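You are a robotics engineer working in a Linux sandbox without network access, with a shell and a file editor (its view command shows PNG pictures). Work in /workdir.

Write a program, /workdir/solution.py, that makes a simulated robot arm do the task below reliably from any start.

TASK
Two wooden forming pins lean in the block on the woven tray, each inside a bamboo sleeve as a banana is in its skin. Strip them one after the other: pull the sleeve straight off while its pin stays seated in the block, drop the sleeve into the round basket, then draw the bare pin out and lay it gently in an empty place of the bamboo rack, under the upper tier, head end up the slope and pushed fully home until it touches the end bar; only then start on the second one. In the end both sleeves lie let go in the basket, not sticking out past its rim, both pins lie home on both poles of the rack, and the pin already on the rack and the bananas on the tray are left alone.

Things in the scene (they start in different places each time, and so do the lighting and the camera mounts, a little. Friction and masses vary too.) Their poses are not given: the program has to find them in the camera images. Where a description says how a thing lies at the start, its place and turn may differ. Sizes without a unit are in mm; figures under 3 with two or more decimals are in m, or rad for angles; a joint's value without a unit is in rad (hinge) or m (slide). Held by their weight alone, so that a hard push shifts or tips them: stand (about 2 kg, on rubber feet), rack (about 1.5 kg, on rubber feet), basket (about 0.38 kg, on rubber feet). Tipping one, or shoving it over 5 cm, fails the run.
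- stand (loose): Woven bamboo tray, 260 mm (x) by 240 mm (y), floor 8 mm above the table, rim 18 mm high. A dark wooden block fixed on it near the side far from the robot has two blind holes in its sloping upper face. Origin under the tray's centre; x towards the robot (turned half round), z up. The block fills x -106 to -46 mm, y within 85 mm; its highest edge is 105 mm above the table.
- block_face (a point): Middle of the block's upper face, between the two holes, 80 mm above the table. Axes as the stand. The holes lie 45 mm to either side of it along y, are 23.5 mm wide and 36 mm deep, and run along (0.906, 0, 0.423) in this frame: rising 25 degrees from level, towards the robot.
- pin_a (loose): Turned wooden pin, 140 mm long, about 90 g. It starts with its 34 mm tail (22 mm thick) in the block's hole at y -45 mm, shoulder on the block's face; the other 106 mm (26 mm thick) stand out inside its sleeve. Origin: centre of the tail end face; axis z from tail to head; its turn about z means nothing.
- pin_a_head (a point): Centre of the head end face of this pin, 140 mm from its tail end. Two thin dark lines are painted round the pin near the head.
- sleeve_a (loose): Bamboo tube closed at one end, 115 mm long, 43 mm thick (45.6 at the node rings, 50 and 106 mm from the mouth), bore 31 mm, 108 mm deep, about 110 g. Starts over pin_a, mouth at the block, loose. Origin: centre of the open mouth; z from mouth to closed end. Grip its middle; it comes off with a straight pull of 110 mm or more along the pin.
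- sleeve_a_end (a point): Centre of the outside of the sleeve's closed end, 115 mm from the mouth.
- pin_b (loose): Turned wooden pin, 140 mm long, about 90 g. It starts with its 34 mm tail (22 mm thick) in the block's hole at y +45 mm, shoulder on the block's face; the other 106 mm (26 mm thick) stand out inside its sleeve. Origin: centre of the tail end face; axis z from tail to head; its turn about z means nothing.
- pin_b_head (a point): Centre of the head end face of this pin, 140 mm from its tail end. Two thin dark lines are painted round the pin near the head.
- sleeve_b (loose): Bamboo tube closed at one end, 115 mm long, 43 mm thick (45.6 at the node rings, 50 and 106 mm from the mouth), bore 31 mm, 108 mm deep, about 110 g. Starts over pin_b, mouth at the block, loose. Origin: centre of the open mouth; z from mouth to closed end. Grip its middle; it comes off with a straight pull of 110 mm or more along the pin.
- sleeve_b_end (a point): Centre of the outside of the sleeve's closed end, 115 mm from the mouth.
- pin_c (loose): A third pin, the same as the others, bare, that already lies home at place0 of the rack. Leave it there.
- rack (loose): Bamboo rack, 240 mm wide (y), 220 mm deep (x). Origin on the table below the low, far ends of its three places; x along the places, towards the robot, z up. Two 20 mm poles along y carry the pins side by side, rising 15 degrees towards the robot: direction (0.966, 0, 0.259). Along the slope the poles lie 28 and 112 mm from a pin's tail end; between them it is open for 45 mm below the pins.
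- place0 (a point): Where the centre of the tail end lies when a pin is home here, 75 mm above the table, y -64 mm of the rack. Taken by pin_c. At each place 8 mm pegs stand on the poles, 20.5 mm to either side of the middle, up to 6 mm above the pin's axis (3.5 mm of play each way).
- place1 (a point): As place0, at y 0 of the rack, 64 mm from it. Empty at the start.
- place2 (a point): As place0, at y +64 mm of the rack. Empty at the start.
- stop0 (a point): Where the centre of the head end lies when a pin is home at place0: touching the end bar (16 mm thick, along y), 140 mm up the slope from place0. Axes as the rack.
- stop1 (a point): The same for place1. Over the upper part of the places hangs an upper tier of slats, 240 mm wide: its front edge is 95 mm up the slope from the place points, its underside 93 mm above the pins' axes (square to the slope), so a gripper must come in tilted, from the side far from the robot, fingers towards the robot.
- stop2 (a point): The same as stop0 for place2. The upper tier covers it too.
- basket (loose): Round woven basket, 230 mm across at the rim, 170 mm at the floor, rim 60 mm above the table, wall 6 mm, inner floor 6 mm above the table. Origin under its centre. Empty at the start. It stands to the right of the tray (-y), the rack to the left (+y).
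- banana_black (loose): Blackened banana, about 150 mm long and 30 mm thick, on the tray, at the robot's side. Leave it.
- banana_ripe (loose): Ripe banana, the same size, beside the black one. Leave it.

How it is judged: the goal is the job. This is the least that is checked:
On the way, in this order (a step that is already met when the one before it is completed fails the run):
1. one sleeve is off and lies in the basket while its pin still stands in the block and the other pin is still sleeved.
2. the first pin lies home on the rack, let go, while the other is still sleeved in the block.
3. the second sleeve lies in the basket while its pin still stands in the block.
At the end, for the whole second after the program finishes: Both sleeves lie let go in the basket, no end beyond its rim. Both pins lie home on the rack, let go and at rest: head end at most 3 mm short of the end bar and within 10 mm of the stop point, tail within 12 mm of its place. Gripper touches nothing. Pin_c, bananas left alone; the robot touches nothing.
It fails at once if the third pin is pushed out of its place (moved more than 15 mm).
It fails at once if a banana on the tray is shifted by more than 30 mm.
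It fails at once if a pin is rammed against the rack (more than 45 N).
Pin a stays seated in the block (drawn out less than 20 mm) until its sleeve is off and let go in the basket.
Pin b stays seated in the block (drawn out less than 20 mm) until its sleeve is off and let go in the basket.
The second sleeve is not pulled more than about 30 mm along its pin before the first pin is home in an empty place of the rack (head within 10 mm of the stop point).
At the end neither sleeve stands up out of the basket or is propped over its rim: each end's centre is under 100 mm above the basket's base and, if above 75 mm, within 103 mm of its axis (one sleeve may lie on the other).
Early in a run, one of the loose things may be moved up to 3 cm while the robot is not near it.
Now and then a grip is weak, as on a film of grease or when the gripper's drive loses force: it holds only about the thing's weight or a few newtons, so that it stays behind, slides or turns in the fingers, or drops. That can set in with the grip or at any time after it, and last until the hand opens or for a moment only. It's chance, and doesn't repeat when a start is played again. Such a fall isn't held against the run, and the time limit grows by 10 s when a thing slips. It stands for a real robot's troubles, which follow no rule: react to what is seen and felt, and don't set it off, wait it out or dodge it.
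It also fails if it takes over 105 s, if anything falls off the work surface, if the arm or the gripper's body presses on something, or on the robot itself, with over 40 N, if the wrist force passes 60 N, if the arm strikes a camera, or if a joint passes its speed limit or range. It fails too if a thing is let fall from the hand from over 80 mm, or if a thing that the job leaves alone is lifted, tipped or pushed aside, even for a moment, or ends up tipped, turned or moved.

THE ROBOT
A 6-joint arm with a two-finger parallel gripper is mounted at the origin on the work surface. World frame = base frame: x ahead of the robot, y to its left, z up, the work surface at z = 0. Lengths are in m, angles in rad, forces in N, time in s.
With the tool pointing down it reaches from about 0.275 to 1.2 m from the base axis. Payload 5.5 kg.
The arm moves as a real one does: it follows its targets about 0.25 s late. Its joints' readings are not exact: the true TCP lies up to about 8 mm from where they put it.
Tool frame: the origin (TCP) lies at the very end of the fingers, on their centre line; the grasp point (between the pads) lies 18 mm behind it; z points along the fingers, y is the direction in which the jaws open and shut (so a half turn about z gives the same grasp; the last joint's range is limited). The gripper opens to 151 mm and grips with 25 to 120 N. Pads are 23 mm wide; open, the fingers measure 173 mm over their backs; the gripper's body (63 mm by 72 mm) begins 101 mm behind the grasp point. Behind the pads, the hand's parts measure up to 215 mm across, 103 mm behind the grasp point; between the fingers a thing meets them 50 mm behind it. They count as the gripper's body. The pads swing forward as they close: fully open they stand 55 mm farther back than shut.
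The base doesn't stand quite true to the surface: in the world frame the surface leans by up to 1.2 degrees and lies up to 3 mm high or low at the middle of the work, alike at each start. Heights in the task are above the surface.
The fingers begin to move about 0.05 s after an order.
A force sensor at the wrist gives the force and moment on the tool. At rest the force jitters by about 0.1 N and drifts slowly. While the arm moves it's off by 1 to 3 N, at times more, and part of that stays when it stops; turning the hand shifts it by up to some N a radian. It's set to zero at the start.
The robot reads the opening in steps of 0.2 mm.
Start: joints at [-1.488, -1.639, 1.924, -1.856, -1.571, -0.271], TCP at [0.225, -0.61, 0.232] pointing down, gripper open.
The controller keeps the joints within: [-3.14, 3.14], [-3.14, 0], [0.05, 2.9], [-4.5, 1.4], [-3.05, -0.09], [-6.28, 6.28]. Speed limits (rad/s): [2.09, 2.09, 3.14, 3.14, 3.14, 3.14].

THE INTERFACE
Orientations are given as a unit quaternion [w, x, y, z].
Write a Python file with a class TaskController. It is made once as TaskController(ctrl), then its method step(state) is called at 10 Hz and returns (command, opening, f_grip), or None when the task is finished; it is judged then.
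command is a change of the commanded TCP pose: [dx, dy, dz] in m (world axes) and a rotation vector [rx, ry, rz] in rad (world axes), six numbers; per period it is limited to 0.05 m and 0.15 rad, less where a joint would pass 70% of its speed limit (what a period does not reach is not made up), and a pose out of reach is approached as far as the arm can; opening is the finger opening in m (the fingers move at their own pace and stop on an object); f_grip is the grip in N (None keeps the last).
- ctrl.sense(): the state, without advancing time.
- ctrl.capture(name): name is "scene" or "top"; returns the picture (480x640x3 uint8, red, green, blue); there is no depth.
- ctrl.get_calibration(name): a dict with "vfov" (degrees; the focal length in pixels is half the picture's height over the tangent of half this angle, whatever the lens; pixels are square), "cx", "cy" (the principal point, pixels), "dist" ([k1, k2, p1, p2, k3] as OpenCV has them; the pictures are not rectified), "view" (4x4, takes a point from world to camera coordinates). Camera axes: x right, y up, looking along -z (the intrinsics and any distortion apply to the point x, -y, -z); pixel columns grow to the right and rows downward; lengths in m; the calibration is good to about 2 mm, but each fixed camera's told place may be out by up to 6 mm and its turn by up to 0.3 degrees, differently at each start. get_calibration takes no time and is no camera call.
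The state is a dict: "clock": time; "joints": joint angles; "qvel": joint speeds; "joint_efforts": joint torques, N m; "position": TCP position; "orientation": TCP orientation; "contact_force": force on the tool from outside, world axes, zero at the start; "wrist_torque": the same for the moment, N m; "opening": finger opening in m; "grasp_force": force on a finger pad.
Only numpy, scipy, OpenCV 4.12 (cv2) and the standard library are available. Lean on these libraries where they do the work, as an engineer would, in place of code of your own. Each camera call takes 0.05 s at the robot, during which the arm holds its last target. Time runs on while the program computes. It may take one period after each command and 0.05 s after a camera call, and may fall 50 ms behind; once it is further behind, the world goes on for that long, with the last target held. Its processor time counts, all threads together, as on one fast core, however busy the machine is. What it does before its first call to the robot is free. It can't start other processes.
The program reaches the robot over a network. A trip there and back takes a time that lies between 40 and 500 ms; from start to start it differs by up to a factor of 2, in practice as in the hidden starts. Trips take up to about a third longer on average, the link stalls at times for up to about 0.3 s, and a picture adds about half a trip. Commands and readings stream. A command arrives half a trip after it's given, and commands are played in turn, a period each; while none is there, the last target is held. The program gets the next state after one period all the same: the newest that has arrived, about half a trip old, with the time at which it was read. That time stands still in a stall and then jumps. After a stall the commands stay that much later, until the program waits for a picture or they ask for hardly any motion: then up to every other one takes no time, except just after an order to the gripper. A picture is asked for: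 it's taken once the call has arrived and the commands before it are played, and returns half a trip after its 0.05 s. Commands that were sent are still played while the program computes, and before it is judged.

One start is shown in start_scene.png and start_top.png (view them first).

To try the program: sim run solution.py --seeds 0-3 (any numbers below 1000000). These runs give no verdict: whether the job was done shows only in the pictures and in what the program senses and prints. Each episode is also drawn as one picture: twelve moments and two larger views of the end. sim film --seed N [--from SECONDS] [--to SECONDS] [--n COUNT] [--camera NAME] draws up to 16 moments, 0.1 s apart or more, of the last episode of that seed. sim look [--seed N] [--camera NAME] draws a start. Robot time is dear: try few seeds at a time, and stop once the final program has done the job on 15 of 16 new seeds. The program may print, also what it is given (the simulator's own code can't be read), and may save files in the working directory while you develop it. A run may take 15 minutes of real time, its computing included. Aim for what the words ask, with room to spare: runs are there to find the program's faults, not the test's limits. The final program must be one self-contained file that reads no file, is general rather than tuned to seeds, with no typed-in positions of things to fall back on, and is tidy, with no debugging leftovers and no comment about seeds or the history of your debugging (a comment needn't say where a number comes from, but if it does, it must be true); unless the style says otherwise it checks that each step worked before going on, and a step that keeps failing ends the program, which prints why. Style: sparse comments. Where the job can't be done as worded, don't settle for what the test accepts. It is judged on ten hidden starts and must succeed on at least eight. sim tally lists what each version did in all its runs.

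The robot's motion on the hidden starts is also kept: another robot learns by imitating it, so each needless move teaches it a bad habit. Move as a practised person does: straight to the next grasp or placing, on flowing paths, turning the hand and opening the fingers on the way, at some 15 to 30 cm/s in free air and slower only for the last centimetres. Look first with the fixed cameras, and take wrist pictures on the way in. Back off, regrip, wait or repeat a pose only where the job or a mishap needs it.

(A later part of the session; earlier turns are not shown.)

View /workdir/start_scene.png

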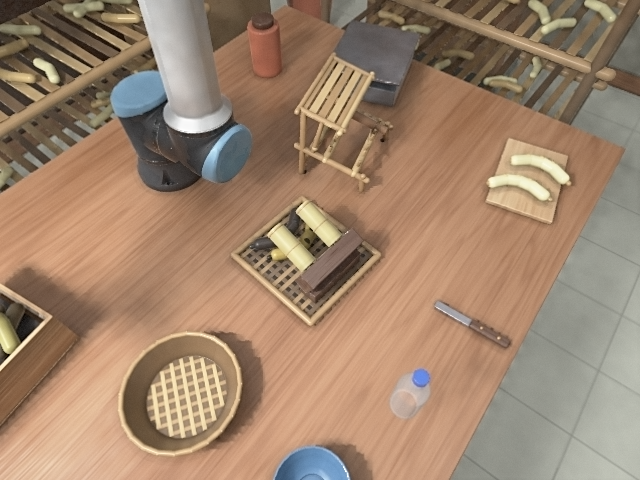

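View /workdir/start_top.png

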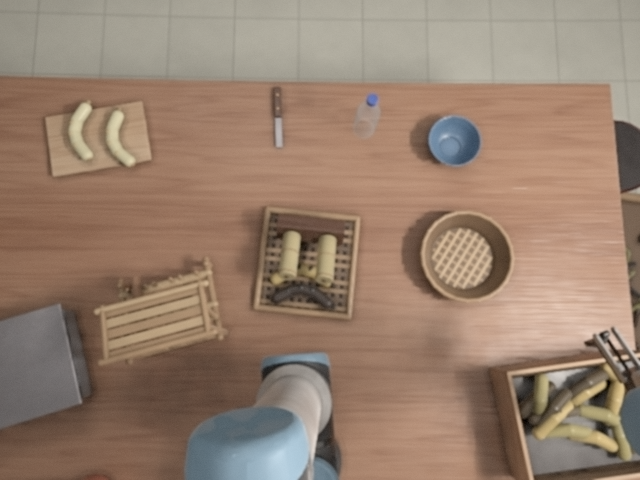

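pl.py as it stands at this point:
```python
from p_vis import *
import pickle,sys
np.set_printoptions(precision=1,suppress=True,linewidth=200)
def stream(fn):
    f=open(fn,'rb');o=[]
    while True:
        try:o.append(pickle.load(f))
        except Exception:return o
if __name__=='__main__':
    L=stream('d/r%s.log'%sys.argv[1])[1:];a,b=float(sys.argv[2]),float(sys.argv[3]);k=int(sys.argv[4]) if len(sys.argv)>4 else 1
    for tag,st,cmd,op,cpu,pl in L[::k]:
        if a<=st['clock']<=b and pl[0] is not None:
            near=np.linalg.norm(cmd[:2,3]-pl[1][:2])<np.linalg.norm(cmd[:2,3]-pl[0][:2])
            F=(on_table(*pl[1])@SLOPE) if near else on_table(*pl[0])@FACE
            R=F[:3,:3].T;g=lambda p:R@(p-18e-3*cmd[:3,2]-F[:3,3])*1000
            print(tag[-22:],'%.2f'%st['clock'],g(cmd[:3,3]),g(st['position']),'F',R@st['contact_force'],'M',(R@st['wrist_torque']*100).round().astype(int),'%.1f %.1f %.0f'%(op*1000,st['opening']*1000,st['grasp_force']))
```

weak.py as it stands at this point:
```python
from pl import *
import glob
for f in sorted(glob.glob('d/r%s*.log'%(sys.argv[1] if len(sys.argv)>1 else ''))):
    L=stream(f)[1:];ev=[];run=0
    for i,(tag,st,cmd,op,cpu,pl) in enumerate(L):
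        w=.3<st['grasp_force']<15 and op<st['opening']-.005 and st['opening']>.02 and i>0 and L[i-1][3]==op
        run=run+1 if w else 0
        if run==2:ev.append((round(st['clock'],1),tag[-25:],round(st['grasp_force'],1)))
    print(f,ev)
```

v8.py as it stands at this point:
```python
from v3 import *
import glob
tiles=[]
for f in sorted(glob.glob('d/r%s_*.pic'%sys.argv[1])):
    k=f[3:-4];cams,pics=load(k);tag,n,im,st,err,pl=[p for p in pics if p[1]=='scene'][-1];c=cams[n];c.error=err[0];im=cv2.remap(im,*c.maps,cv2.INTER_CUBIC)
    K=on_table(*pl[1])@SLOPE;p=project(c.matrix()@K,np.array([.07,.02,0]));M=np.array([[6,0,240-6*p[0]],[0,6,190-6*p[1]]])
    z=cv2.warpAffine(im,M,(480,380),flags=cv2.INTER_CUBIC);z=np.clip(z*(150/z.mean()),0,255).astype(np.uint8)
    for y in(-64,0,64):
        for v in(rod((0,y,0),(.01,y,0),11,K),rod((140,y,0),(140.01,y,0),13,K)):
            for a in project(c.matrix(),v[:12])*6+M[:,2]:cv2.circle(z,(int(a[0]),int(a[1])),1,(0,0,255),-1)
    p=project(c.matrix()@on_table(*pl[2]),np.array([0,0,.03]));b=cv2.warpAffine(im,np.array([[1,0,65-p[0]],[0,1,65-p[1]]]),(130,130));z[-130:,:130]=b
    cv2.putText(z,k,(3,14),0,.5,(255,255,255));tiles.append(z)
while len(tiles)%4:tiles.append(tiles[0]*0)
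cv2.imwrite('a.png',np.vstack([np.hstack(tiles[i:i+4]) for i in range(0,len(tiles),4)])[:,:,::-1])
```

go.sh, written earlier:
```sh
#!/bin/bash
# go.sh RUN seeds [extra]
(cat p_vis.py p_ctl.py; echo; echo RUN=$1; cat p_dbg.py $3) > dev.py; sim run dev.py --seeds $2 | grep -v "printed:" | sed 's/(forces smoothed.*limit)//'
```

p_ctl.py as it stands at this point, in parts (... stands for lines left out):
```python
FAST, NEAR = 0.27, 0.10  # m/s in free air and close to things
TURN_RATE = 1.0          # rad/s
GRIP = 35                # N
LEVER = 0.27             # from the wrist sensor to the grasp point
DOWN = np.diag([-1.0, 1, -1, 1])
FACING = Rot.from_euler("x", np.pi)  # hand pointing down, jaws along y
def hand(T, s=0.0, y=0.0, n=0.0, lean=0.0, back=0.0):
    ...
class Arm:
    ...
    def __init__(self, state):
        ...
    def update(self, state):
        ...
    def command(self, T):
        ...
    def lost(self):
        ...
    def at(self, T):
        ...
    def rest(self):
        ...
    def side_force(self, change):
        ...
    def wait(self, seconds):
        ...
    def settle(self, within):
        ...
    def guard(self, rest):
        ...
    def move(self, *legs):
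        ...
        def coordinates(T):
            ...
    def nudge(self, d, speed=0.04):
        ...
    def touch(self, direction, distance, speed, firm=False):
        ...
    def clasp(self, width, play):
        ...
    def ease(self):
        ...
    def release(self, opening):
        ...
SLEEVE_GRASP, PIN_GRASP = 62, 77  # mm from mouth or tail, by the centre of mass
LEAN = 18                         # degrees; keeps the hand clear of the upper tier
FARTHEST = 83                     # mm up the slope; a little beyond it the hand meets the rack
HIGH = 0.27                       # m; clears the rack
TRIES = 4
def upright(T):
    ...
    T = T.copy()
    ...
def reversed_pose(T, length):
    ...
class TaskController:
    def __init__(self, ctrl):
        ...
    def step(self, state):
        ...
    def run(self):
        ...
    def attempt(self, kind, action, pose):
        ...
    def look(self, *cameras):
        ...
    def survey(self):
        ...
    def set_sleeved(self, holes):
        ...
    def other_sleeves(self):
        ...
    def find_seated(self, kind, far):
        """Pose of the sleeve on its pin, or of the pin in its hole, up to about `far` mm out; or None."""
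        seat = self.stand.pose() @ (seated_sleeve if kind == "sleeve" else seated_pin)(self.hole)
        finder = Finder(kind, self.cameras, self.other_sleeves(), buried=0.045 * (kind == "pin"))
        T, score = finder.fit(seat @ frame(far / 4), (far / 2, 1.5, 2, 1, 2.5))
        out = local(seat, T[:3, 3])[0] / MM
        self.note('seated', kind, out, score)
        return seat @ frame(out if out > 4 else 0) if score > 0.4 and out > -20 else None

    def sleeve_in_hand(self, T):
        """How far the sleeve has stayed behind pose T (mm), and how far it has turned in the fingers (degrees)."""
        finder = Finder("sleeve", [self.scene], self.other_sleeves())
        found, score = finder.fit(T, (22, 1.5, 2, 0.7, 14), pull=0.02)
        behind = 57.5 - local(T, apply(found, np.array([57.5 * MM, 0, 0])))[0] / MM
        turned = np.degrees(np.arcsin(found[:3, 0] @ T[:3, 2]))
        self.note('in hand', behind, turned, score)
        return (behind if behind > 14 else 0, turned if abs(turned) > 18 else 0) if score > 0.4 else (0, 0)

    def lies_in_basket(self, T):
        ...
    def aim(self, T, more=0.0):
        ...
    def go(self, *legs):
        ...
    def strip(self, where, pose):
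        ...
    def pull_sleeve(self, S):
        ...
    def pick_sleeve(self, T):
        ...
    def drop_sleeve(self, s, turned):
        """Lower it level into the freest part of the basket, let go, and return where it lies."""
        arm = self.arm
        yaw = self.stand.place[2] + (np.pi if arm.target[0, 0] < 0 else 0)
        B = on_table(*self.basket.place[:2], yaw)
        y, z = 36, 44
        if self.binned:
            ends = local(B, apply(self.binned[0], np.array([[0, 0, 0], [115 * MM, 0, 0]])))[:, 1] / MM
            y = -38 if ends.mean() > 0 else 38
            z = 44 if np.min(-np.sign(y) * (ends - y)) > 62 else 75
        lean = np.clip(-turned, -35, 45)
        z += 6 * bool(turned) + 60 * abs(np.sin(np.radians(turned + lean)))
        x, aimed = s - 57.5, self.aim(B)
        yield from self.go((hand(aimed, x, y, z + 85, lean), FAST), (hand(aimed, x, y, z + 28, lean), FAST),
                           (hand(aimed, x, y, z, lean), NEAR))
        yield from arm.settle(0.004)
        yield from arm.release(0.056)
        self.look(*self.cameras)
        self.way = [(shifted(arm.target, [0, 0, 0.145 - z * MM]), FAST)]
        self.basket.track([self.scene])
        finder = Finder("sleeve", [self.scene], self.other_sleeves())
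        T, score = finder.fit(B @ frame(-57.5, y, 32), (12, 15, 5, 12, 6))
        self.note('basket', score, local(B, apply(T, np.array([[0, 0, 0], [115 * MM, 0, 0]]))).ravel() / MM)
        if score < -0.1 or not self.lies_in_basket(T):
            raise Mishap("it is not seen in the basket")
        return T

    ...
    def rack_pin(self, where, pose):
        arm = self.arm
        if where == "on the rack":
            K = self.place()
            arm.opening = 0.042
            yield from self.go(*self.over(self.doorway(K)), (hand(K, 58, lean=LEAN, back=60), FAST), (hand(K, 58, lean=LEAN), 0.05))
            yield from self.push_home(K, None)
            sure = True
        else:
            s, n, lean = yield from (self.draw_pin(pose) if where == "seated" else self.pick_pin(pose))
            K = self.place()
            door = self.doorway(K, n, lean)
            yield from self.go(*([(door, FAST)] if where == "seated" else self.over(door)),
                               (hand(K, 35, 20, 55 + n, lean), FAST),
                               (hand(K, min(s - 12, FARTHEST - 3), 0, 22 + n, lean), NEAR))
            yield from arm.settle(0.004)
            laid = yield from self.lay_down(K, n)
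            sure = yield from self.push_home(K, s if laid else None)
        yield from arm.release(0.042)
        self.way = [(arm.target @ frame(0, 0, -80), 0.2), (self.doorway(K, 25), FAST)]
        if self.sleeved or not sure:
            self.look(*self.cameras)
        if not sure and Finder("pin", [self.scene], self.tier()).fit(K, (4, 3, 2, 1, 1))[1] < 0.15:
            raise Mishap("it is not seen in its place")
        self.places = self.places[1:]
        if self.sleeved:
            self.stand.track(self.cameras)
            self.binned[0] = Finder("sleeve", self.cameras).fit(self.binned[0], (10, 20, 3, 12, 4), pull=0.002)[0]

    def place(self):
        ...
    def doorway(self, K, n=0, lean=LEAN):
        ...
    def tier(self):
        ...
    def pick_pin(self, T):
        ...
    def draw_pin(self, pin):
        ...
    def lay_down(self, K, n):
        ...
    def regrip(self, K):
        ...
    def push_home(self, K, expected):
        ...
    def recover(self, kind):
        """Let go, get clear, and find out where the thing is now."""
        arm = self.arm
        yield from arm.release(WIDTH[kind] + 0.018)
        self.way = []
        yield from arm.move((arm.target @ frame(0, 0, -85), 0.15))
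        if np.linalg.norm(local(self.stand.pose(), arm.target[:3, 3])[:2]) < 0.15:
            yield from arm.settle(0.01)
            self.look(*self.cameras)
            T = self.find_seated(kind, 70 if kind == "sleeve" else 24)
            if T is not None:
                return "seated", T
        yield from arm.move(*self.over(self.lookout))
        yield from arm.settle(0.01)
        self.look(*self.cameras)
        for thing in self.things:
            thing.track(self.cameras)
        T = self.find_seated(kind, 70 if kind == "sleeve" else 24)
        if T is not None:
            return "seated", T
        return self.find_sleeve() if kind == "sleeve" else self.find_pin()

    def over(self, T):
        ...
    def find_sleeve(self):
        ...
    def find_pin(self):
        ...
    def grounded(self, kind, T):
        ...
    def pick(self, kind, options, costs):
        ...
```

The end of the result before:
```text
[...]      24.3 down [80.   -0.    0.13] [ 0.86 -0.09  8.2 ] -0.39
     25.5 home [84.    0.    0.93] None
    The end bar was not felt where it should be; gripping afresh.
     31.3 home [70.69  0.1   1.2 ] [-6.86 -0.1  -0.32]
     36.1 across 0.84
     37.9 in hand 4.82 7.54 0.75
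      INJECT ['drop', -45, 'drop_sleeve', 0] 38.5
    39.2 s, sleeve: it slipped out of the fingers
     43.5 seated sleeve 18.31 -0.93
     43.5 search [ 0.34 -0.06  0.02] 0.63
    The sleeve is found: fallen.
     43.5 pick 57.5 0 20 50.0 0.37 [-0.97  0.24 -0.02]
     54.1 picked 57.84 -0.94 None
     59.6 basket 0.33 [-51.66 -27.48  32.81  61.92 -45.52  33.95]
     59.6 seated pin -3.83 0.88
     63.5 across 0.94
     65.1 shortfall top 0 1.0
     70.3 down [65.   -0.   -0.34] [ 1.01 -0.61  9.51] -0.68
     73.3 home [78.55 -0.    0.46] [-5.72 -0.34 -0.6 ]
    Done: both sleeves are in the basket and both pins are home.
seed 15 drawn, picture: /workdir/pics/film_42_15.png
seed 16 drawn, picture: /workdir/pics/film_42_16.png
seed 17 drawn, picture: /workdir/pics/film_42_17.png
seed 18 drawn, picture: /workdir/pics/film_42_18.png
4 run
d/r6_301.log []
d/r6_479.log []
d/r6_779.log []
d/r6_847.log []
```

```bash
cd /workdir; python3 - <<'E'
from pl import *
for tag,st,cmd,op,cpu,pl in stream('d/r6_301.log')[-14:]:print(tag[-20:],round(st['clock'],2),cmd[:3,3]*1000,st['position']*1000,st['contact_force'],round(st['opening']*1000),round(st['grasp_force']))
E
sim film --seed 17 --from 11.6 --to 12.66 --n 8
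```

```text
/drop_sleeve/go/move 11.28 [ 433.6 -315.5  138.7] [ 432.3 -199.5  144.8] [-2.2 -1.  -0.2] 42 36
/drop_sleeve/go/move 11.37 [ 434.9 -342.2  134.7] [ 432.4 -218.5  145.4] [-1.8 -2.1 -0.4] 42 36
/drop_sleeve/go/move 11.47 [ 436.2 -368.9  130.8] [ 432.9 -244.   144.8] [-2.  -2.2  0.5] 42 36
/drop_sleeve/go/move 11.57 [ 437.4 -395.6  126.9] [ 433.6 -268.5  143. ] [-3.  -2.2  0.2] 42 36
/drop_sleeve/go/move 11.67 [ 438.7 -422.2  123. ] [ 434.5 -291.5  140.4] [-3.3 -2.8 -0.3] 42 36
/drop_sleeve/go/move 11.77 [ 439.9 -445.2  115.8] [ 435.7 -317.3  137. ] [-1.9 -1.4 -0.3] 42 36
/drop_sleeve/go/move 11.88 [ 440.8 -461.   102.4] [ 437.  -345.7  133. ] [-1.9 -1.9  0.1] 43 21
/drop_sleeve/go/move 11.97 [ 441.5 -468.8   84.1] [ 438.3 -372.2  129.2] [-2.1 -2.6  1. ] 55 0
/drop_sleeve/go/move 12.08 [ 441.9 -470.5   64.9] [ 439.6 -400.4  124.5] [-1.1 -3.6  1.5] 55 0
/drop_sleeve/go/move 12.18 [ 442.1 -470.6   49.4] [ 440.5 -422.2  118.6] [-2.6 -3.2  0.8] 55 0
/drop_sleeve/go/move 12.28 [ 442.3 -470.7   39.6] [ 441.3 -443.1  107.6] [-2.6 -2.4  0.4] 54 0
/drop_sleeve/go/move 12.38 [ 442.3 -470.7   33.9] [ 441.7 -455.3   94.8] [-2.1 -3.4  0.3] 39 0
recover/release/wait 12.47 [ 442.3 -470.7   33.9] [ 441.9 -463.1   78.8] [-2.5 -2.3  0.4] 31 0
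recover/release/wait 12.58 [ 442.3 -470.7   33.9] [ 442.1 -467.4   62.6] [-2.7 -1.9  0.2] 31 0
picture: /workdir/pics/part_2_17.png
```

```bash
cd /workdir; python3 - <<'E'
def rep(a,b,n=1):
    global s
    assert s.count(a)==n,(a,s.count(a))
    s=s.replace(a,b)
s=open('p_ctl.py').read()
rep("        y, z = 36, 44\n","        y, z = 34, 68  # the fingertips stay above any sleeve that lies there\n")
rep("y = -38 if ends.mean() > 0 else 38","y *= -1 if ends.mean() > 0 else 1")
rep("z = 44 if np.min(-np.sign(y) * (ends - y)) > 62 else 75","z += 18 * (np.min(-np.sign(y) * (ends - y)) < 40)")
rep("z += 6 * bool(turned) + 60 * abs(np.sin(np.radians(turned + lean)))","z += 35 * abs(np.sin(np.radians(turned + lean)))")
rep('''(hand(aimed, x, y, z + 85, lean), FAST), (hand(aimed, x, y, z + 28, lean), FAST),
                           (hand(aimed, x, y, z, lean), NEAR))''','''(hand(aimed, x, y, z + 62, lean), FAST), (hand(aimed, x, y, z, lean), 0.16))''')
rep('''        yield from arm.settle(0.004)
        yield from arm.release(0.056)''','''        yield from arm.settle(0.006)
        yield from arm.release(0.056)''')
rep('"""Lower it level into the freest part of the basket, let go, and return where it lies."""','"""Drop it, level and from just inside the rim, into the freest part of the basket; returns where it lies."""')
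rep('''        yield from arm.release(WIDTH[kind] + 0.018)
        self.way = []
''','''        arm.opening, self.way = WIDTH[kind] + 0.018, []
        stop = shifted(arm.target, [0, 0, max(0, arm.state["position"][2] - arm.target[2, 3])])
        yield from (stop for _ in range(3))
''')
rep("(12, 15, 5, 12, 6))","(12, 20, 5, 12, 6))")
open('p_ctl.py','w').write(s)
E
cat > build.sh <<'E'
cat p_vis.py p_ctl.py | grep -v "self.note(" > solution.py; python3 -c "import ast;ast.parse(open('solution.py').read())"
E
sh build.sh; ./go.sh 7 20-23; python3 weak.py 7; python3 v8.py 7; sed -n '/- the job/,$p' solution.py
```

View /workdir/a.png

```text
seed 20: ran (54.07 s, 2.26 s of it while the program computed)
  peaks : {'wrist_N': 12.69, 'joint_speed': 0.26}
    /workdir/d/r7_207
     8.3 across -0.47
     10.2 in hand 6.58 0.78 1.1
       moved basket [ -1.1 -23.3   0. ]
     13.3 basket 0.94 [-57.9   34.79  34.85  56.33  46.43  28.54]
     13.3 seated pin -3.86 0.85
     17.3 across -1.38
     18.7 shortfall top 0 1.0
     24.6 down [65.    0.   -0.76] [ 2.65 -0.35 12.94] -0.81
     27.1 home [74.47 -0.    0.04] [-5.91  0.16 -0.19]
     32.0 across -1.5
     34.0 in hand 2.9 -3.27 0.9
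     37.4 basket 0.99 [-59.62 -24.94  26.27  53.49 -44.13  34.22]
     37.4 seated pin -11.16 0.86
     41.6 across -2.15
     43.2 shortfall top 0 1.0
     48.4 down [65.    0.   -0.17] [ 2.08 -0.67 10.96] -1.42
     51.2 home [76.37 -0.    0.63] [-5.98  0.46 -0.08]
    Done: both sleeves are in the basket and both pins are home.
seed 21: ran (54.8 s, 2.17 s of it while the program computed)
  peaks : {'wrist_N': 11.4, 'joint_speed': 0.27}
    /workdir/d/r7_317
     8.7 across 1.76
     10.6 in hand 6.35 7.45 1.02
       moved basket [ 16.2 -25.7   0. ]
     13.8 basket 0.93 [-60.38  25.77  30.41  54.5   31.14  31.21]
     13.8 seated pin -6.51 0.83
     17.9 across 2.32
     19.4 shortfall top 0 1.0
     25.1 down [65.    0.   -0.81] [ 2.18  0.29 13.16] -0.22
     27.9 home [76.75  0.   -0.01] [-7.16 -0.16 -0.73]
     32.7 across 2.34
     34.5 in hand 6.42 5.14 0.88
     38.0 basket 0.97 [-60.96  37.09  29.8   54.02  38.46  28.25]
     38.0 seated pin -9.62 0.84
     42.5 across 2.39
     43.9 shortfall top 0 1.0
     49.1 down [65.    0.   -0.34] [ 1.08  0.07 10.36] -0.2
     52.1 home [78.32  0.    0.46] [-6.48 -0.06 -0.14]
    Done: both sleeves are in the basket and both pins are home.
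seed 22: ran (57.13 s, 2.31 s of it while the program computed)
  peaks : {'wrist_N': 11.71, 'joint_speed': 0.31}
    /workdir/d/r7_058
     8.7 across 0.25
     10.8 in hand 6.37 6.75 1.0
       moved basket [ 17.5 -10.4   0. ]
     14.1 basket 0.92 [-63.55  27.1   38.02  50.72  31.67  25.9 ]
     14.1 seated pin -8.65 0.6
     18.7 across 0.54
     20.2 shortfall top 0 0.0
     26.4 down [65.   -0.   -1.45] [ 2.82 -0.17 13.14] -0.66
     29.3 home [77.11 -0.   -0.65] [-7.45 -0.61 -0.24]
     34.3 across 0.61
     36.2 in hand 8.85 8.03 0.85
     39.5 basket 0.97 [-52.48 -33.61  36.59  62.21 -38.79  29.8 ]
     39.5 seated pin -8.58 0.71
     44.3 across 0.62
     45.9 shortfall top 0 0.0
     51.4 down [65.   -0.   -0.85] [ 0.12 -0.06  7.89] -0.47
     54.4 home [78.41 -0.   -0.05] [-6.8  -0.95 -0.73]
    Done: both sleeves are in the basket and both pins are home.
seed 23: ran (56.81 s, 1.79 s of it while the program computed)
  peaks : {'wrist_N': 15.02, 'joint_speed': 0.28}
    /workdir/d/r7_351
     8.1 across -0.14
     10.2 in hand 3.87 10.55 0.93
       moved basket [ 11.3 -20.8   0. ]
     13.9 basket 0.96 [-46.84  38.2   29.76  68.03  34.16  33.49]
     13.9 seated pin -2.59 0.92
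     18.1 across -0.18
     19.7 shortfall top 0 1.0
     25.7 down [65.    0.   -1.55] [ 3.33  0.53 15.27] 0.83
     28.6 home [77.33 -0.   -0.75] [-8.01  0.18 -0.79]
     33.8 across -0.45
     35.8 in hand 3.2 10.23 0.89
     39.4 basket 0.94 [-52.31 -33.9   26.8   62.25 -40.74  34.13]
     39.4 seated pin -6.95 0.91
     43.9 across -0.62
     45.6 shortfall top 0 1.0
     50.8 down [65.    0.   -1.09] [ 2.49  0.61 13.  ] 0.18
     53.9 home [78.79  0.   -0.29] [-7.12 -0.19 -0.8 ]
    Done: both sleeves are in the basket and both pins are home.
seed 20 drawn, picture: /workdir/pics/film_46_20.png
seed 21 drawn, picture: /workdir/pics/film_46_21.png
seed 22 drawn, picture: /workdir/pics/film_46_22.png
seed 23 drawn, picture: /workdir/pics/film_46_23.png
4 run
d/r7_058.log []
d/r7_207.log []
d/r7_317.log []
d/r7_351.log []
# ---------------------------------------------------------------- the job

SLEEVE_GRASP, PIN_GRASP = 62, 77  # mm from mouth or tail, by the centre of mass
LEAN = 18                         # degrees; keeps the hand clear of the upper tier
FARTHEST = 83                     # mm up the slope; a little beyond it the hand meets the rack
HIGH = 0.27                       # m; clears the rack
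TRIES = 4


def upright(T):
    """The same origin and x axis, with y level."""
    y = np.cross([0, 0, 1], T[:3, 0])
    y /= np.linalg.norm(y)
    T = T.copy()
    T[:3, 1], T[:3, 2] = y, np.cross(T[:3, 0], y)
    return T


def reversed_pose(T, length):
    return T @ frame(length) @ np.diag([-1.0, -1, 1, 1])


class TaskController:
    def __init__(self, ctrl):
        self.ctrl = ctrl
        self.stand, self.rack, self.basket = self.things = (
            Thing("stand", stand_model(), 0.03), Thing("rack", rack_model(), 0.19),
            Thing("basket", basket_model(), 0.04, round=True))
        self.scene, self.top = self.cameras = Camera(ctrl, "scene", 0.7), Camera(ctrl, "top", 1.1)
        self.arm = Arm(ctrl.sense())
        self.lookout = self.arm.target  # the start pose, which hides and shades nothing
        self.sleeved, self.places = [45, -45], [0, 64]  # y of the holes and of the empty places, in mm
        self.hole = None
        self.binned = []                     # poses of the sleeves in the basket
        self.across = self.rack_across = 0.0  # how far off the hand must aim along its jaws, learnt by touch
        self.way = []                        # legs that lead clear of where the hand is
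        self.blocked = []                    # where the fingers could not get down to a fallen thing
        self.job = self.run()

    def step(self, state):
        self.arm.update(state)
        try:
            target = self.job.throw(Mishap("it slipped out of the fingers")) if self.arm.lost() else next(self.job)
        except StopIteration:
            return None
        except (Failure, Mishap) as why:
            print("Stopped:", why)
            return None
        return self.arm.command(target)

    def run(self):
        self.survey()
        while self.sleeved:
            self.hole = self.sleeved[0]
            pin = yield from self.attempt("sleeve", self.strip, self.stand.pose() @ seated_sleeve(self.hole))
            yield from self.attempt("pin", self.rack_pin, pin)
        yield from self.arm.move(self.way[0])
        yield from self.arm.settle(0.005)
        print("Done: both sleeves are in the basket and both pins are home.")

    def attempt(self, kind, action, pose):
        where = "seated"
        for _ in range(TRIES):
            try:
                if where is None:
                    where, pose = yield from self.recover(kind)
                    print(f"The {kind} is found: {where}.")
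                return (yield from action(where, pose))
            except Mishap as why:
                print(f"{self.arm.state['clock']:.1f} s, {kind}: {why}")
                where, self.arm.held = None, None
        raise Failure(f"the {kind} is not where it belongs after {TRIES} tries")

    # ---- looking

    def look(self, *cameras):
        for camera in cameras:
            rgb = self.ctrl.capture(camera.name)
            self.arm.update(self.ctrl.sense())
            camera.load(rgb, arm_hulls(self.arm.state))

    def survey(self):
        self.set_sleeved(self.sleeved)
        self.look(*self.cameras)
        for thing in self.things:
            thing.search(self.top)
        for _ in range(3):
            adjust(self.cameras, self.things)
        for camera in self.cameras:
            camera.first = camera.image

    def set_sleeved(self, holes):
        self.sleeved = holes
        self.stand.extras = [part for y in holes for part in sleeve_model(seated_sleeve(y))]

    def other_sleeves(self):
        poses = [self.stand.pose() @ seated_sleeve(y) for y in self.sleeved if y != self.hole] + self.binned
        return [rod((-3, 0, 0), (118, 0, 0), 24, T) for T in poses]

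    def find_seated(self, kind, far):
        """Pose of the sleeve on its pin, or of the pin in its hole, up to about `far` mm out; or None."""
        seat = self.stand.pose() @ (seated_sleeve if kind == "sleeve" else seated_pin)(self.hole)
        finder = Finder(kind, self.cameras, self.other_sleeves(), buried=0.045 * (kind == "pin"))
        T, score = finder.fit(seat @ frame(far / 4), (far / 2, 1.5, 2, 1, 2.5))
        out = local(seat, T[:3, 3])[0] / MM
        return seat @ frame(out if out > 4 else 0) if score > 0.4 and out > -20 else None

    def sleeve_in_hand(self, T):
        """How far the sleeve has stayed behind pose T (mm), and how far it has turned in the fingers (degrees)."""
        finder = Finder("sleeve", [self.scene], self.other_sleeves())
        found, score = finder.fit(T, (22, 1.5, 2, 0.7, 14), pull=0.02)
        behind = 57.5 - local(T, apply(found, np.array([57.5 * MM, 0, 0])))[0] / MM
        turned = np.degrees(np.arcsin(found[:3, 0] @ T[:3, 2]))
        return (behind if behind > 14 else 0, turned if abs(turned) > 18 else 0) if score > 0.4 else (0, 0)

    def lies_in_basket(self, T):
        ends = local(self.basket.pose(), apply(T, np.array([[0, 0, 0], [115 * MM, 0, 0]])))
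        return np.all(np.linalg.norm(ends[:, :2], axis=1) < 0.103) and np.all(ends[:, 2] < 0.09)

    def aim(self, T, more=0.0):
        return shifted(T, (self.across + more) * T[:3, 1])

    def go(self, *legs):
        way, self.way = self.way, []
        yield from self.arm.move(*way, *legs)

    # ---- sleeves

    def strip(self, where, pose):
        if where != "in the basket":
            s, turned = yield from (self.pull_sleeve(pose) if where == "seated" else self.pick_sleeve(pose))
            pose = yield from self.drop_sleeve(s, turned)
        self.binned.append(pose)
        self.set_sleeved(self.sleeved[1:])
        self.stand.track(self.cameras)
        self.rack.track(self.cameras)
        pin = self.find_seated("pin", 16)
        return self.stand.pose() @ seated_pin(self.hole) if pin is None else pin

    def pull_sleeve(self, S):
        arm, first = self.arm, len(self.sleeved) == 2
        out = local(self.stand.pose() @ seated_sleeve(self.hole), S[:3, 3])[0] / MM
        arm.opening = 0.076 if first else 0.064
        S = self.aim(S)
        yield from self.go((hand(S, SLEEVE_GRASP, back=100), FAST), (hand(S, SLEEVE_GRASP, back=62 if first else 35), FAST),
                           *([] if first else [(hand(S, SLEEVE_GRASP), NEAR)]))
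        if first:
            self.look(self.scene)
            if self.stand.track([self.scene]):
                self.look(self.top)
                self.stand.track(self.cameras)
                S = self.aim(self.stand.pose() @ seated_sleeve(self.hole) @ frame(out))
                self.way = [(hand(S, SLEEVE_GRASP, back=55), NEAR)]
            yield from self.go((hand(S, SLEEVE_GRASP), NEAR))
        step = yield from arm.clasp(WIDTH["sleeve"], 0.014 if first else 0.006)
        self.across += step
        S, gripped = shifted(S, step * S[:3, 1]), arm.target[:3, 3]
        off = SLEEVE_GRASP + 132 - out
        yield from arm.move((hand(S, SLEEVE_GRASP + 8, n=2.5), 0.05), (hand(S, off, n=8), 0.12))
        yield from arm.settle(0.02)
        self.look(self.scene)
        behind, turned = self.sleeve_in_hand(shifted(S, arm.state["position"] - gripped - self.across * S[:3, 1]))
        if behind > 50:
            raise Mishap("it stayed behind on its pin")
        self.basket.track([self.scene])
        self.way = [(hand(S, off + behind, n=9), NEAR)] if behind else []
        self.way.append((hand(S, off + behind + 3, 70, 15), FAST))
        return SLEEVE_GRASP + behind, turned

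    def pick_sleeve(self, T):
        T = self.grounded("sleeve", T)
        options = [(upright(P), s, 0, lean) for P in (T, reversed_pose(T, 115)) for s in (57.5, 45, 70, 32, 83, 18, 97)
                   for lean in (0, 20, 40)]
        costs = [abs(s - 57.5) / 8 + lean / 8 + 2 * P[0, 0] for P, s, _, lean in options]
        s, _, lean = yield from self.pick("sleeve", options, costs)
        lifted = self.way[-1][0]
        self.way.append((shifted(lifted, [0, 0, max(0, 0.21 - lifted[2, 3])]), FAST))
        return s, -lean

    def drop_sleeve(self, s, turned):
        """Drop it, level and from just inside the rim, into the freest part of the basket; returns where it lies."""
        arm = self.arm
        yaw = self.stand.place[2] + (np.pi if arm.target[0, 0] < 0 else 0)
        B = on_table(*self.basket.place[:2], yaw)
        y, z = 34, 68  # the fingertips stay above any sleeve that lies there
        if self.binned:
            ends = local(B, apply(self.binned[0], np.array([[0, 0, 0], [115 * MM, 0, 0]])))[:, 1] / MM
            y *= -1 if ends.mean() > 0 else 1
            z += 18 * (np.min(-np.sign(y) * (ends - y)) < 40)
        lean = np.clip(-turned, -35, 45)
        z += 35 * abs(np.sin(np.radians(turned + lean)))
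        x, aimed = s - 57.5, self.aim(B)
        yield from self.go((hand(aimed, x, y, z + 62, lean), FAST), (hand(aimed, x, y, z, lean), 0.16))
        yield from arm.settle(0.006)
        yield from arm.release(0.056)
        self.look(*self.cameras)
        self.way = [(shifted(arm.target, [0, 0, 0.145 - z * MM]), FAST)]
        self.basket.track([self.scene])
        finder = Finder("sleeve", [self.scene], self.other_sleeves())
        T, score = finder.fit(B @ frame(-57.5, y, 32), (12, 20, 5, 12, 6))
        if score < -0.1 or not self.lies_in_basket(T):
            raise Mishap("it is not seen in the basket")
        return T

    # ---- pins

    def rack_pin(self, where, pose):
        arm = self.arm
        if where == "on the rack":
            K = self.place()
            arm.opening = 0.042
            yield from self.go(*self.over(self.doorway(K)), (hand(K, 58, lean=LEAN, back=60), FAST), (hand(K, 58, lean=LEAN), 0.05))
            yield from self.push_home(K, None)
            sure = True
        else:
            s, n, lean = yield from (self.draw_pin(pose) if where == "seated" else self.pick_pin(pose))
            K = self.place()
            door = self.doorway(K, n, lean)
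            yield from self.go(*([(door, FAST)] if where == "seated" else self.over(door)),
                               (hand(K, 35, 20, 55 + n, lean), FAST),
                               (hand(K, min(s - 12, FARTHEST - 3), 0, 22 + n, lean), NEAR))
            yield from arm.settle(0.004)
            laid = yield from self.lay_down(K, n)
            sure = yield from self.push_home(K, s if laid else None)
        yield from arm.release(0.042)
        self.way = [(arm.target @ frame(0, 0, -80), 0.2), (self.doorway(K, 25), FAST)]
        if self.sleeved or not sure:
            self.look(*self.cameras)
        if not sure and Finder("pin", [self.scene], self.tier()).fit(K, (4, 3, 2, 1, 1))[1] < 0.15:
            raise Mishap("it is not seen in its place")
        self.places = self.places[1:]
        if self.sleeved:
            self.stand.track(self.cameras)
            self.binned[0] = Finder("sleeve", self.cameras).fit(self.binned[0], (10, 20, 3, 12, 4), pull=0.002)[0]

    def place(self):
        return self.aim(self.rack.pose() @ SLOPE @ frame(0, self.places[0]), self.rack_across)

    def doorway(self, K, n=0, lean=LEAN):
        """A pose off the rack's front corner, from which the places are reached without passing under the tier."""
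        return hand(K, 10, 190 - self.places[0], 95 + n, lean)

    def tier(self):
        return self.rack.hulls()[-10:]

    def pick_pin(self, T):
        T = upright(self.grounded("pin", T))
        options = [(T, s, n, lean) for s in (PIN_GRASP, 68, 58) for lean in (LEAN, 28) for n in (0, 9)]
        costs = [abs(s - PIN_GRASP) / 5 + (lean - LEAN) / 5 + n / 5 for _, s, n, lean in options]
        return (yield from self.pick("pin", options, costs))

    def draw_pin(self, pin):
        arm, P = self.arm, self.aim(pin)
        out = local(self.stand.pose() @ seated_pin(self.hole), pin[:3, 3])[0] / MM
        before = {camera: Finder("pin", [camera]) for camera in self.cameras}
        arm.opening = 0.056
        yield from self.go((hand(P, PIN_GRASP, lean=LEAN, back=85), FAST), (hand(P, PIN_GRASP, lean=LEAN, back=35), FAST),
                           (hand(P, PIN_GRASP, lean=LEAN), NEAR))
        step = yield from arm.clasp(WIDTH["pin"], 0.006)
        self.across += step
        P, drawn, gripped = shifted(P, step * P[:3, 1]), PIN_GRASP + 52 - out, arm.target[:3, 3]
        yield from arm.move((hand(P, drawn, n=1.1, lean=LEAN), 0.065))
        yield from arm.settle(0.012)
        head = apply(pin, np.outer(np.arange(150, 195, 5) - out, [MM, 0, 0]))
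        camera = max(self.top, self.scene, key=lambda c: c.sees(head, arm_hulls(arm.state)))
        self.look(camera)
        moved = arm.state["position"] - gripped
        behind = Finder("pin", [camera]).shortfall(before[camera], shifted(pin, moved), np.linalg.norm(moved) / MM)
        if behind > 25:
            yield from arm.move((hand(P, min(drawn, PIN_GRASP + behind + 6 - out), lean=LEAN), 0.04))
            yield from arm.settle(0.002)
            raise Mishap("it stayed behind in its hole")
        self.rack.track([camera])
        self.way = [(hand(P, drawn + behind, n=1.5, lean=LEAN), 0.065)] if behind else []
        self.way.append((hand(P, drawn + behind + 6, n=55, lean=LEAN), 0.2))
        return PIN_GRASP + behind, 0, LEAN

    def lay_down(self, K, n):
        """Lower the pin between the pegs, and say whether the poles were felt."""
        arm, up = self.arm, K[:3, 2]
        arm.ease()
        for _ in range(5):
            above = (arm.at(K)[2] - n) * MM
            felt = yield from arm.touch(-up, above + 0.007, lambda gone: 0.014 if above - gone > 0.002 else 0.005)
            if felt is None:
                return False
            above, side = arm.at(K)[2] - n, arm.side_force(felt)
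            if abs(side) > max(1, 0.25 * abs(felt[:3] @ up)):
                step = np.sign(side) * np.clip(0.002 + above * 0.0003, 0.002, 0.006)
                self.rack_across += step
                yield from arm.nudge(step * K[:3, 1] + 0.001 * up)
                yield from arm.wait(0.3)
                continue
            if above > 4:
                print("The pin has shifted in the fingers; letting the poles level it.")
                yield from arm.touch(-up, above * MM, lambda gone: 0.008, firm=True)
            yield shifted(arm.target, 0.0008 * up)
            yield from arm.wait(0.4)
            return True
        raise Mishap("it does not go between the pegs")

    def regrip(self, K):
        arm = self.arm
        yield from arm.release(0.042)
        yield from arm.move((hand(K, min(arm.at(K)[0], 58), arm.at(K)[1], 0, LEAN), 0.04))
        yield from arm.clasp(WIDTH["pin"], 0.008)
        arm.ease()
        yield shifted(arm.target, 0.0012 * K[:3, 2])
        yield from arm.wait(0.5)

    def push_home(self, K, expected):
        """Push the pin up the slope until the end bar is felt; grip it afresh if that is in doubt.

        Says whether it was felt at the `expected` point of the hand's way.
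        """
        arm = self.arm
        for _ in range(4):
            if expected is None:
                yield from self.regrip(K)
            felt = yield from arm.touch(K[:3, 0], (FARTHEST - 2 * (expected is None) - arm.at(K)[0]) * MM, lambda gone: 0.008)
            if felt is not None and -felt[:3] @ K[:3, 0] > 2.5 and (expected is None or abs(arm.at(K)[0] - expected) < 6):
                return expected is not None
            print("The end bar was not felt where it should be; gripping afresh.")
            expected = None
        raise Mishap("it does not go home")

    # ---- after a mishap

    def recover(self, kind):
        """Let go, get clear, and find out where the thing is now."""
        arm = self.arm
        arm.opening, self.way = WIDTH[kind] + 0.018, []
        stop = shifted(arm.target, [0, 0, max(0, arm.state["position"][2] - arm.target[2, 3])])
        yield from (stop for _ in range(3))
        yield from arm.move((arm.target @ frame(0, 0, -85), 0.15))
        if np.linalg.norm(local(self.stand.pose(), arm.target[:3, 3])[:2]) < 0.15:
            yield from arm.settle(0.01)
            self.look(*self.cameras)
            T = self.find_seated(kind, 70 if kind == "sleeve" else 24)
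            if T is not None:
                return "seated", T
        yield from arm.move(*self.over(self.lookout))
        yield from arm.settle(0.01)
        self.look(*self.cameras)
        for thing in self.things:
            thing.track(self.cameras)
        T = self.find_seated(kind, 70 if kind == "sleeve" else 24)
        if T is not None:
            return "seated", T
        return self.find_sleeve() if kind == "sleeve" else self.find_pin()

    def over(self, T):
        """Legs to T that stay above everything on the table and away from the arm's own base."""
        start, end = (shifted(P, [0, 0, max(0, HIGH - P[2, 3])]) for P in (self.way[-1][0] if self.way else self.arm.target, T))
        middle = shifted(np.diag([1.0, -1, -1, 1]), (start[:3, 3] + end[:3, 3]) / 2)
        middle[:2, 3] *= max(1, 0.48 / np.linalg.norm(middle[:2, 3]))
        far = np.linalg.norm(start[:2, 3] - end[:2, 3]) > 0.5
        return [(P, 0.3) for P in ([start, middle, end, T] if far else [start, end, T])]

    def find_sleeve(self):
        if self.binned:
            self.binned[0] = Finder("sleeve", self.cameras).fit(self.binned[0], (8, 12, 3, 8, 4))[0]
        T, score = Finder("sleeve", self.cameras, self.other_sleeves(), fresh=True).search(lambda X: height(X) < 0.11)
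        if score < 0.25:
            raise Failure("the sleeve cannot be found")
        return "in the basket" if self.lies_in_basket(T) else "fallen", T

    def find_pin(self):
        K = self.rack.pose() @ SLOPE
        taken = [v for y in (-64, 0, 64) if y not in self.places for v, _ in pin_model(K @ frame(0, y))]
        finder = Finder("pin", self.cameras, self.other_sleeves() + taken, fresh=True)
        block = self.stand.pose() @ frame(-75, 0, 50)
        T, score = finder.search(lambda X: np.any(np.abs(local(block, X)) > [0.04, 0.09, 0.055], axis=1))
        for y in self.places:
            P, fit = Finder("pin", [self.scene], taken + self.tier(), fresh=True).fit(K @ frame(-8, y), (10, 2, 2, 1, 2))
            if fit > max(0.25, score - 0.2):
                self.places.sort(key=lambda other: other != y)
                return "on the rack", P
        if score < 0.35:
            raise Failure("the pin cannot be found")
        return "fallen", T if finder.head_sign(T) > 0 else reversed_pose(T, 140)

    def grounded(self, kind, T):
        """The pose laid flat on the table or the tray's floor if it is close to that; heights are seen least well."""
        half, radius = LENGTH[kind] / 2, WIDTH[kind] / 2
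        middle = apply(T, np.array([half, 0, 0]))
        floor = 0.008 * np.all(np.abs(local(self.stand.pose(), middle)[:2]) < [0.125, 0.115])
        if height(middle) > floor + radius + 0.011 or abs(T[2, 0]) > 0.2:
            return shifted(T, [0, 0, -0.003])
        return on_table(*middle[:2], np.arctan2(T[1, 0], T[0, 0])) @ frame(-half / MM, 0, (floor + radius) / MM)

    def pick(self, kind, options, costs):
        """Pick a fallen thing up by the freest of the (pose, s, n, lean) options; returns the grasp (s, n, lean) made."""
        arm, width = self.arm, WIDTH[kind]
        obstacles = self.stand.hulls()[1:] + self.rack.hulls() + self.basket.hulls()[2:] + self.other_sleeves()
        opening = width + 0.022
        gaps = np.min([clearance([hand(P, s, 0, n, lean, back) for P, s, n, lean in options], opening, obstacles)
                       for back in (0, 40, 80)], axis=0) / MM
        reach = np.array([np.linalg.norm(hand(P, s, 0, n, lean, 260)[:2, 3]) for P, s, n, lean in options])
        spots = np.array([apply(P, np.array([s * MM, 0, 0])) for P, s, _, _ in options])
        tried = sum(np.linalg.norm(spots - spot, axis=1) < 0.022 for spot in self.blocked)
        best = np.argmax(2 * gaps.clip(max=8) - costs - 20 * tried - (0.34 - reach).clip(0) / MM / 2)
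        P, s, n, lean = options[best]
        if gaps[best] < -8 or reach[best] < 0.28:
            raise Failure(f"the {kind} lies where the hand cannot get at it")
        P = shifted(P, self.across * self.stand.pose()[:3, 1])
        arm.opening = opening
        yield from arm.move(*self.over(hand(P, s, 0, n, lean, 90)), (hand(P, s, 0, n, lean, 38), NEAR))
        yield from arm.settle(0.002)
        fingers = arm.target[:3, 2]
        felt = yield from arm.touch(fingers, 0.038 + n * MM, lambda gone: 0.012 if gone < 0.024 + n * MM else 0.005)
        if felt is not None:
            yield from arm.nudge(-0.003 * fingers)
        s, _, n = arm.at(P)
        if n > 14:
            self.blocked.append(spots[best])
            raise Mishap("something is in the way of the fingers")
        yield from arm.clasp(width, 0.011)
        self.way = [(arm.target @ frame(0, 0, -20), NEAR), (arm.target @ frame(0, 0, -90), FAST)]
        return s, n, lean
```

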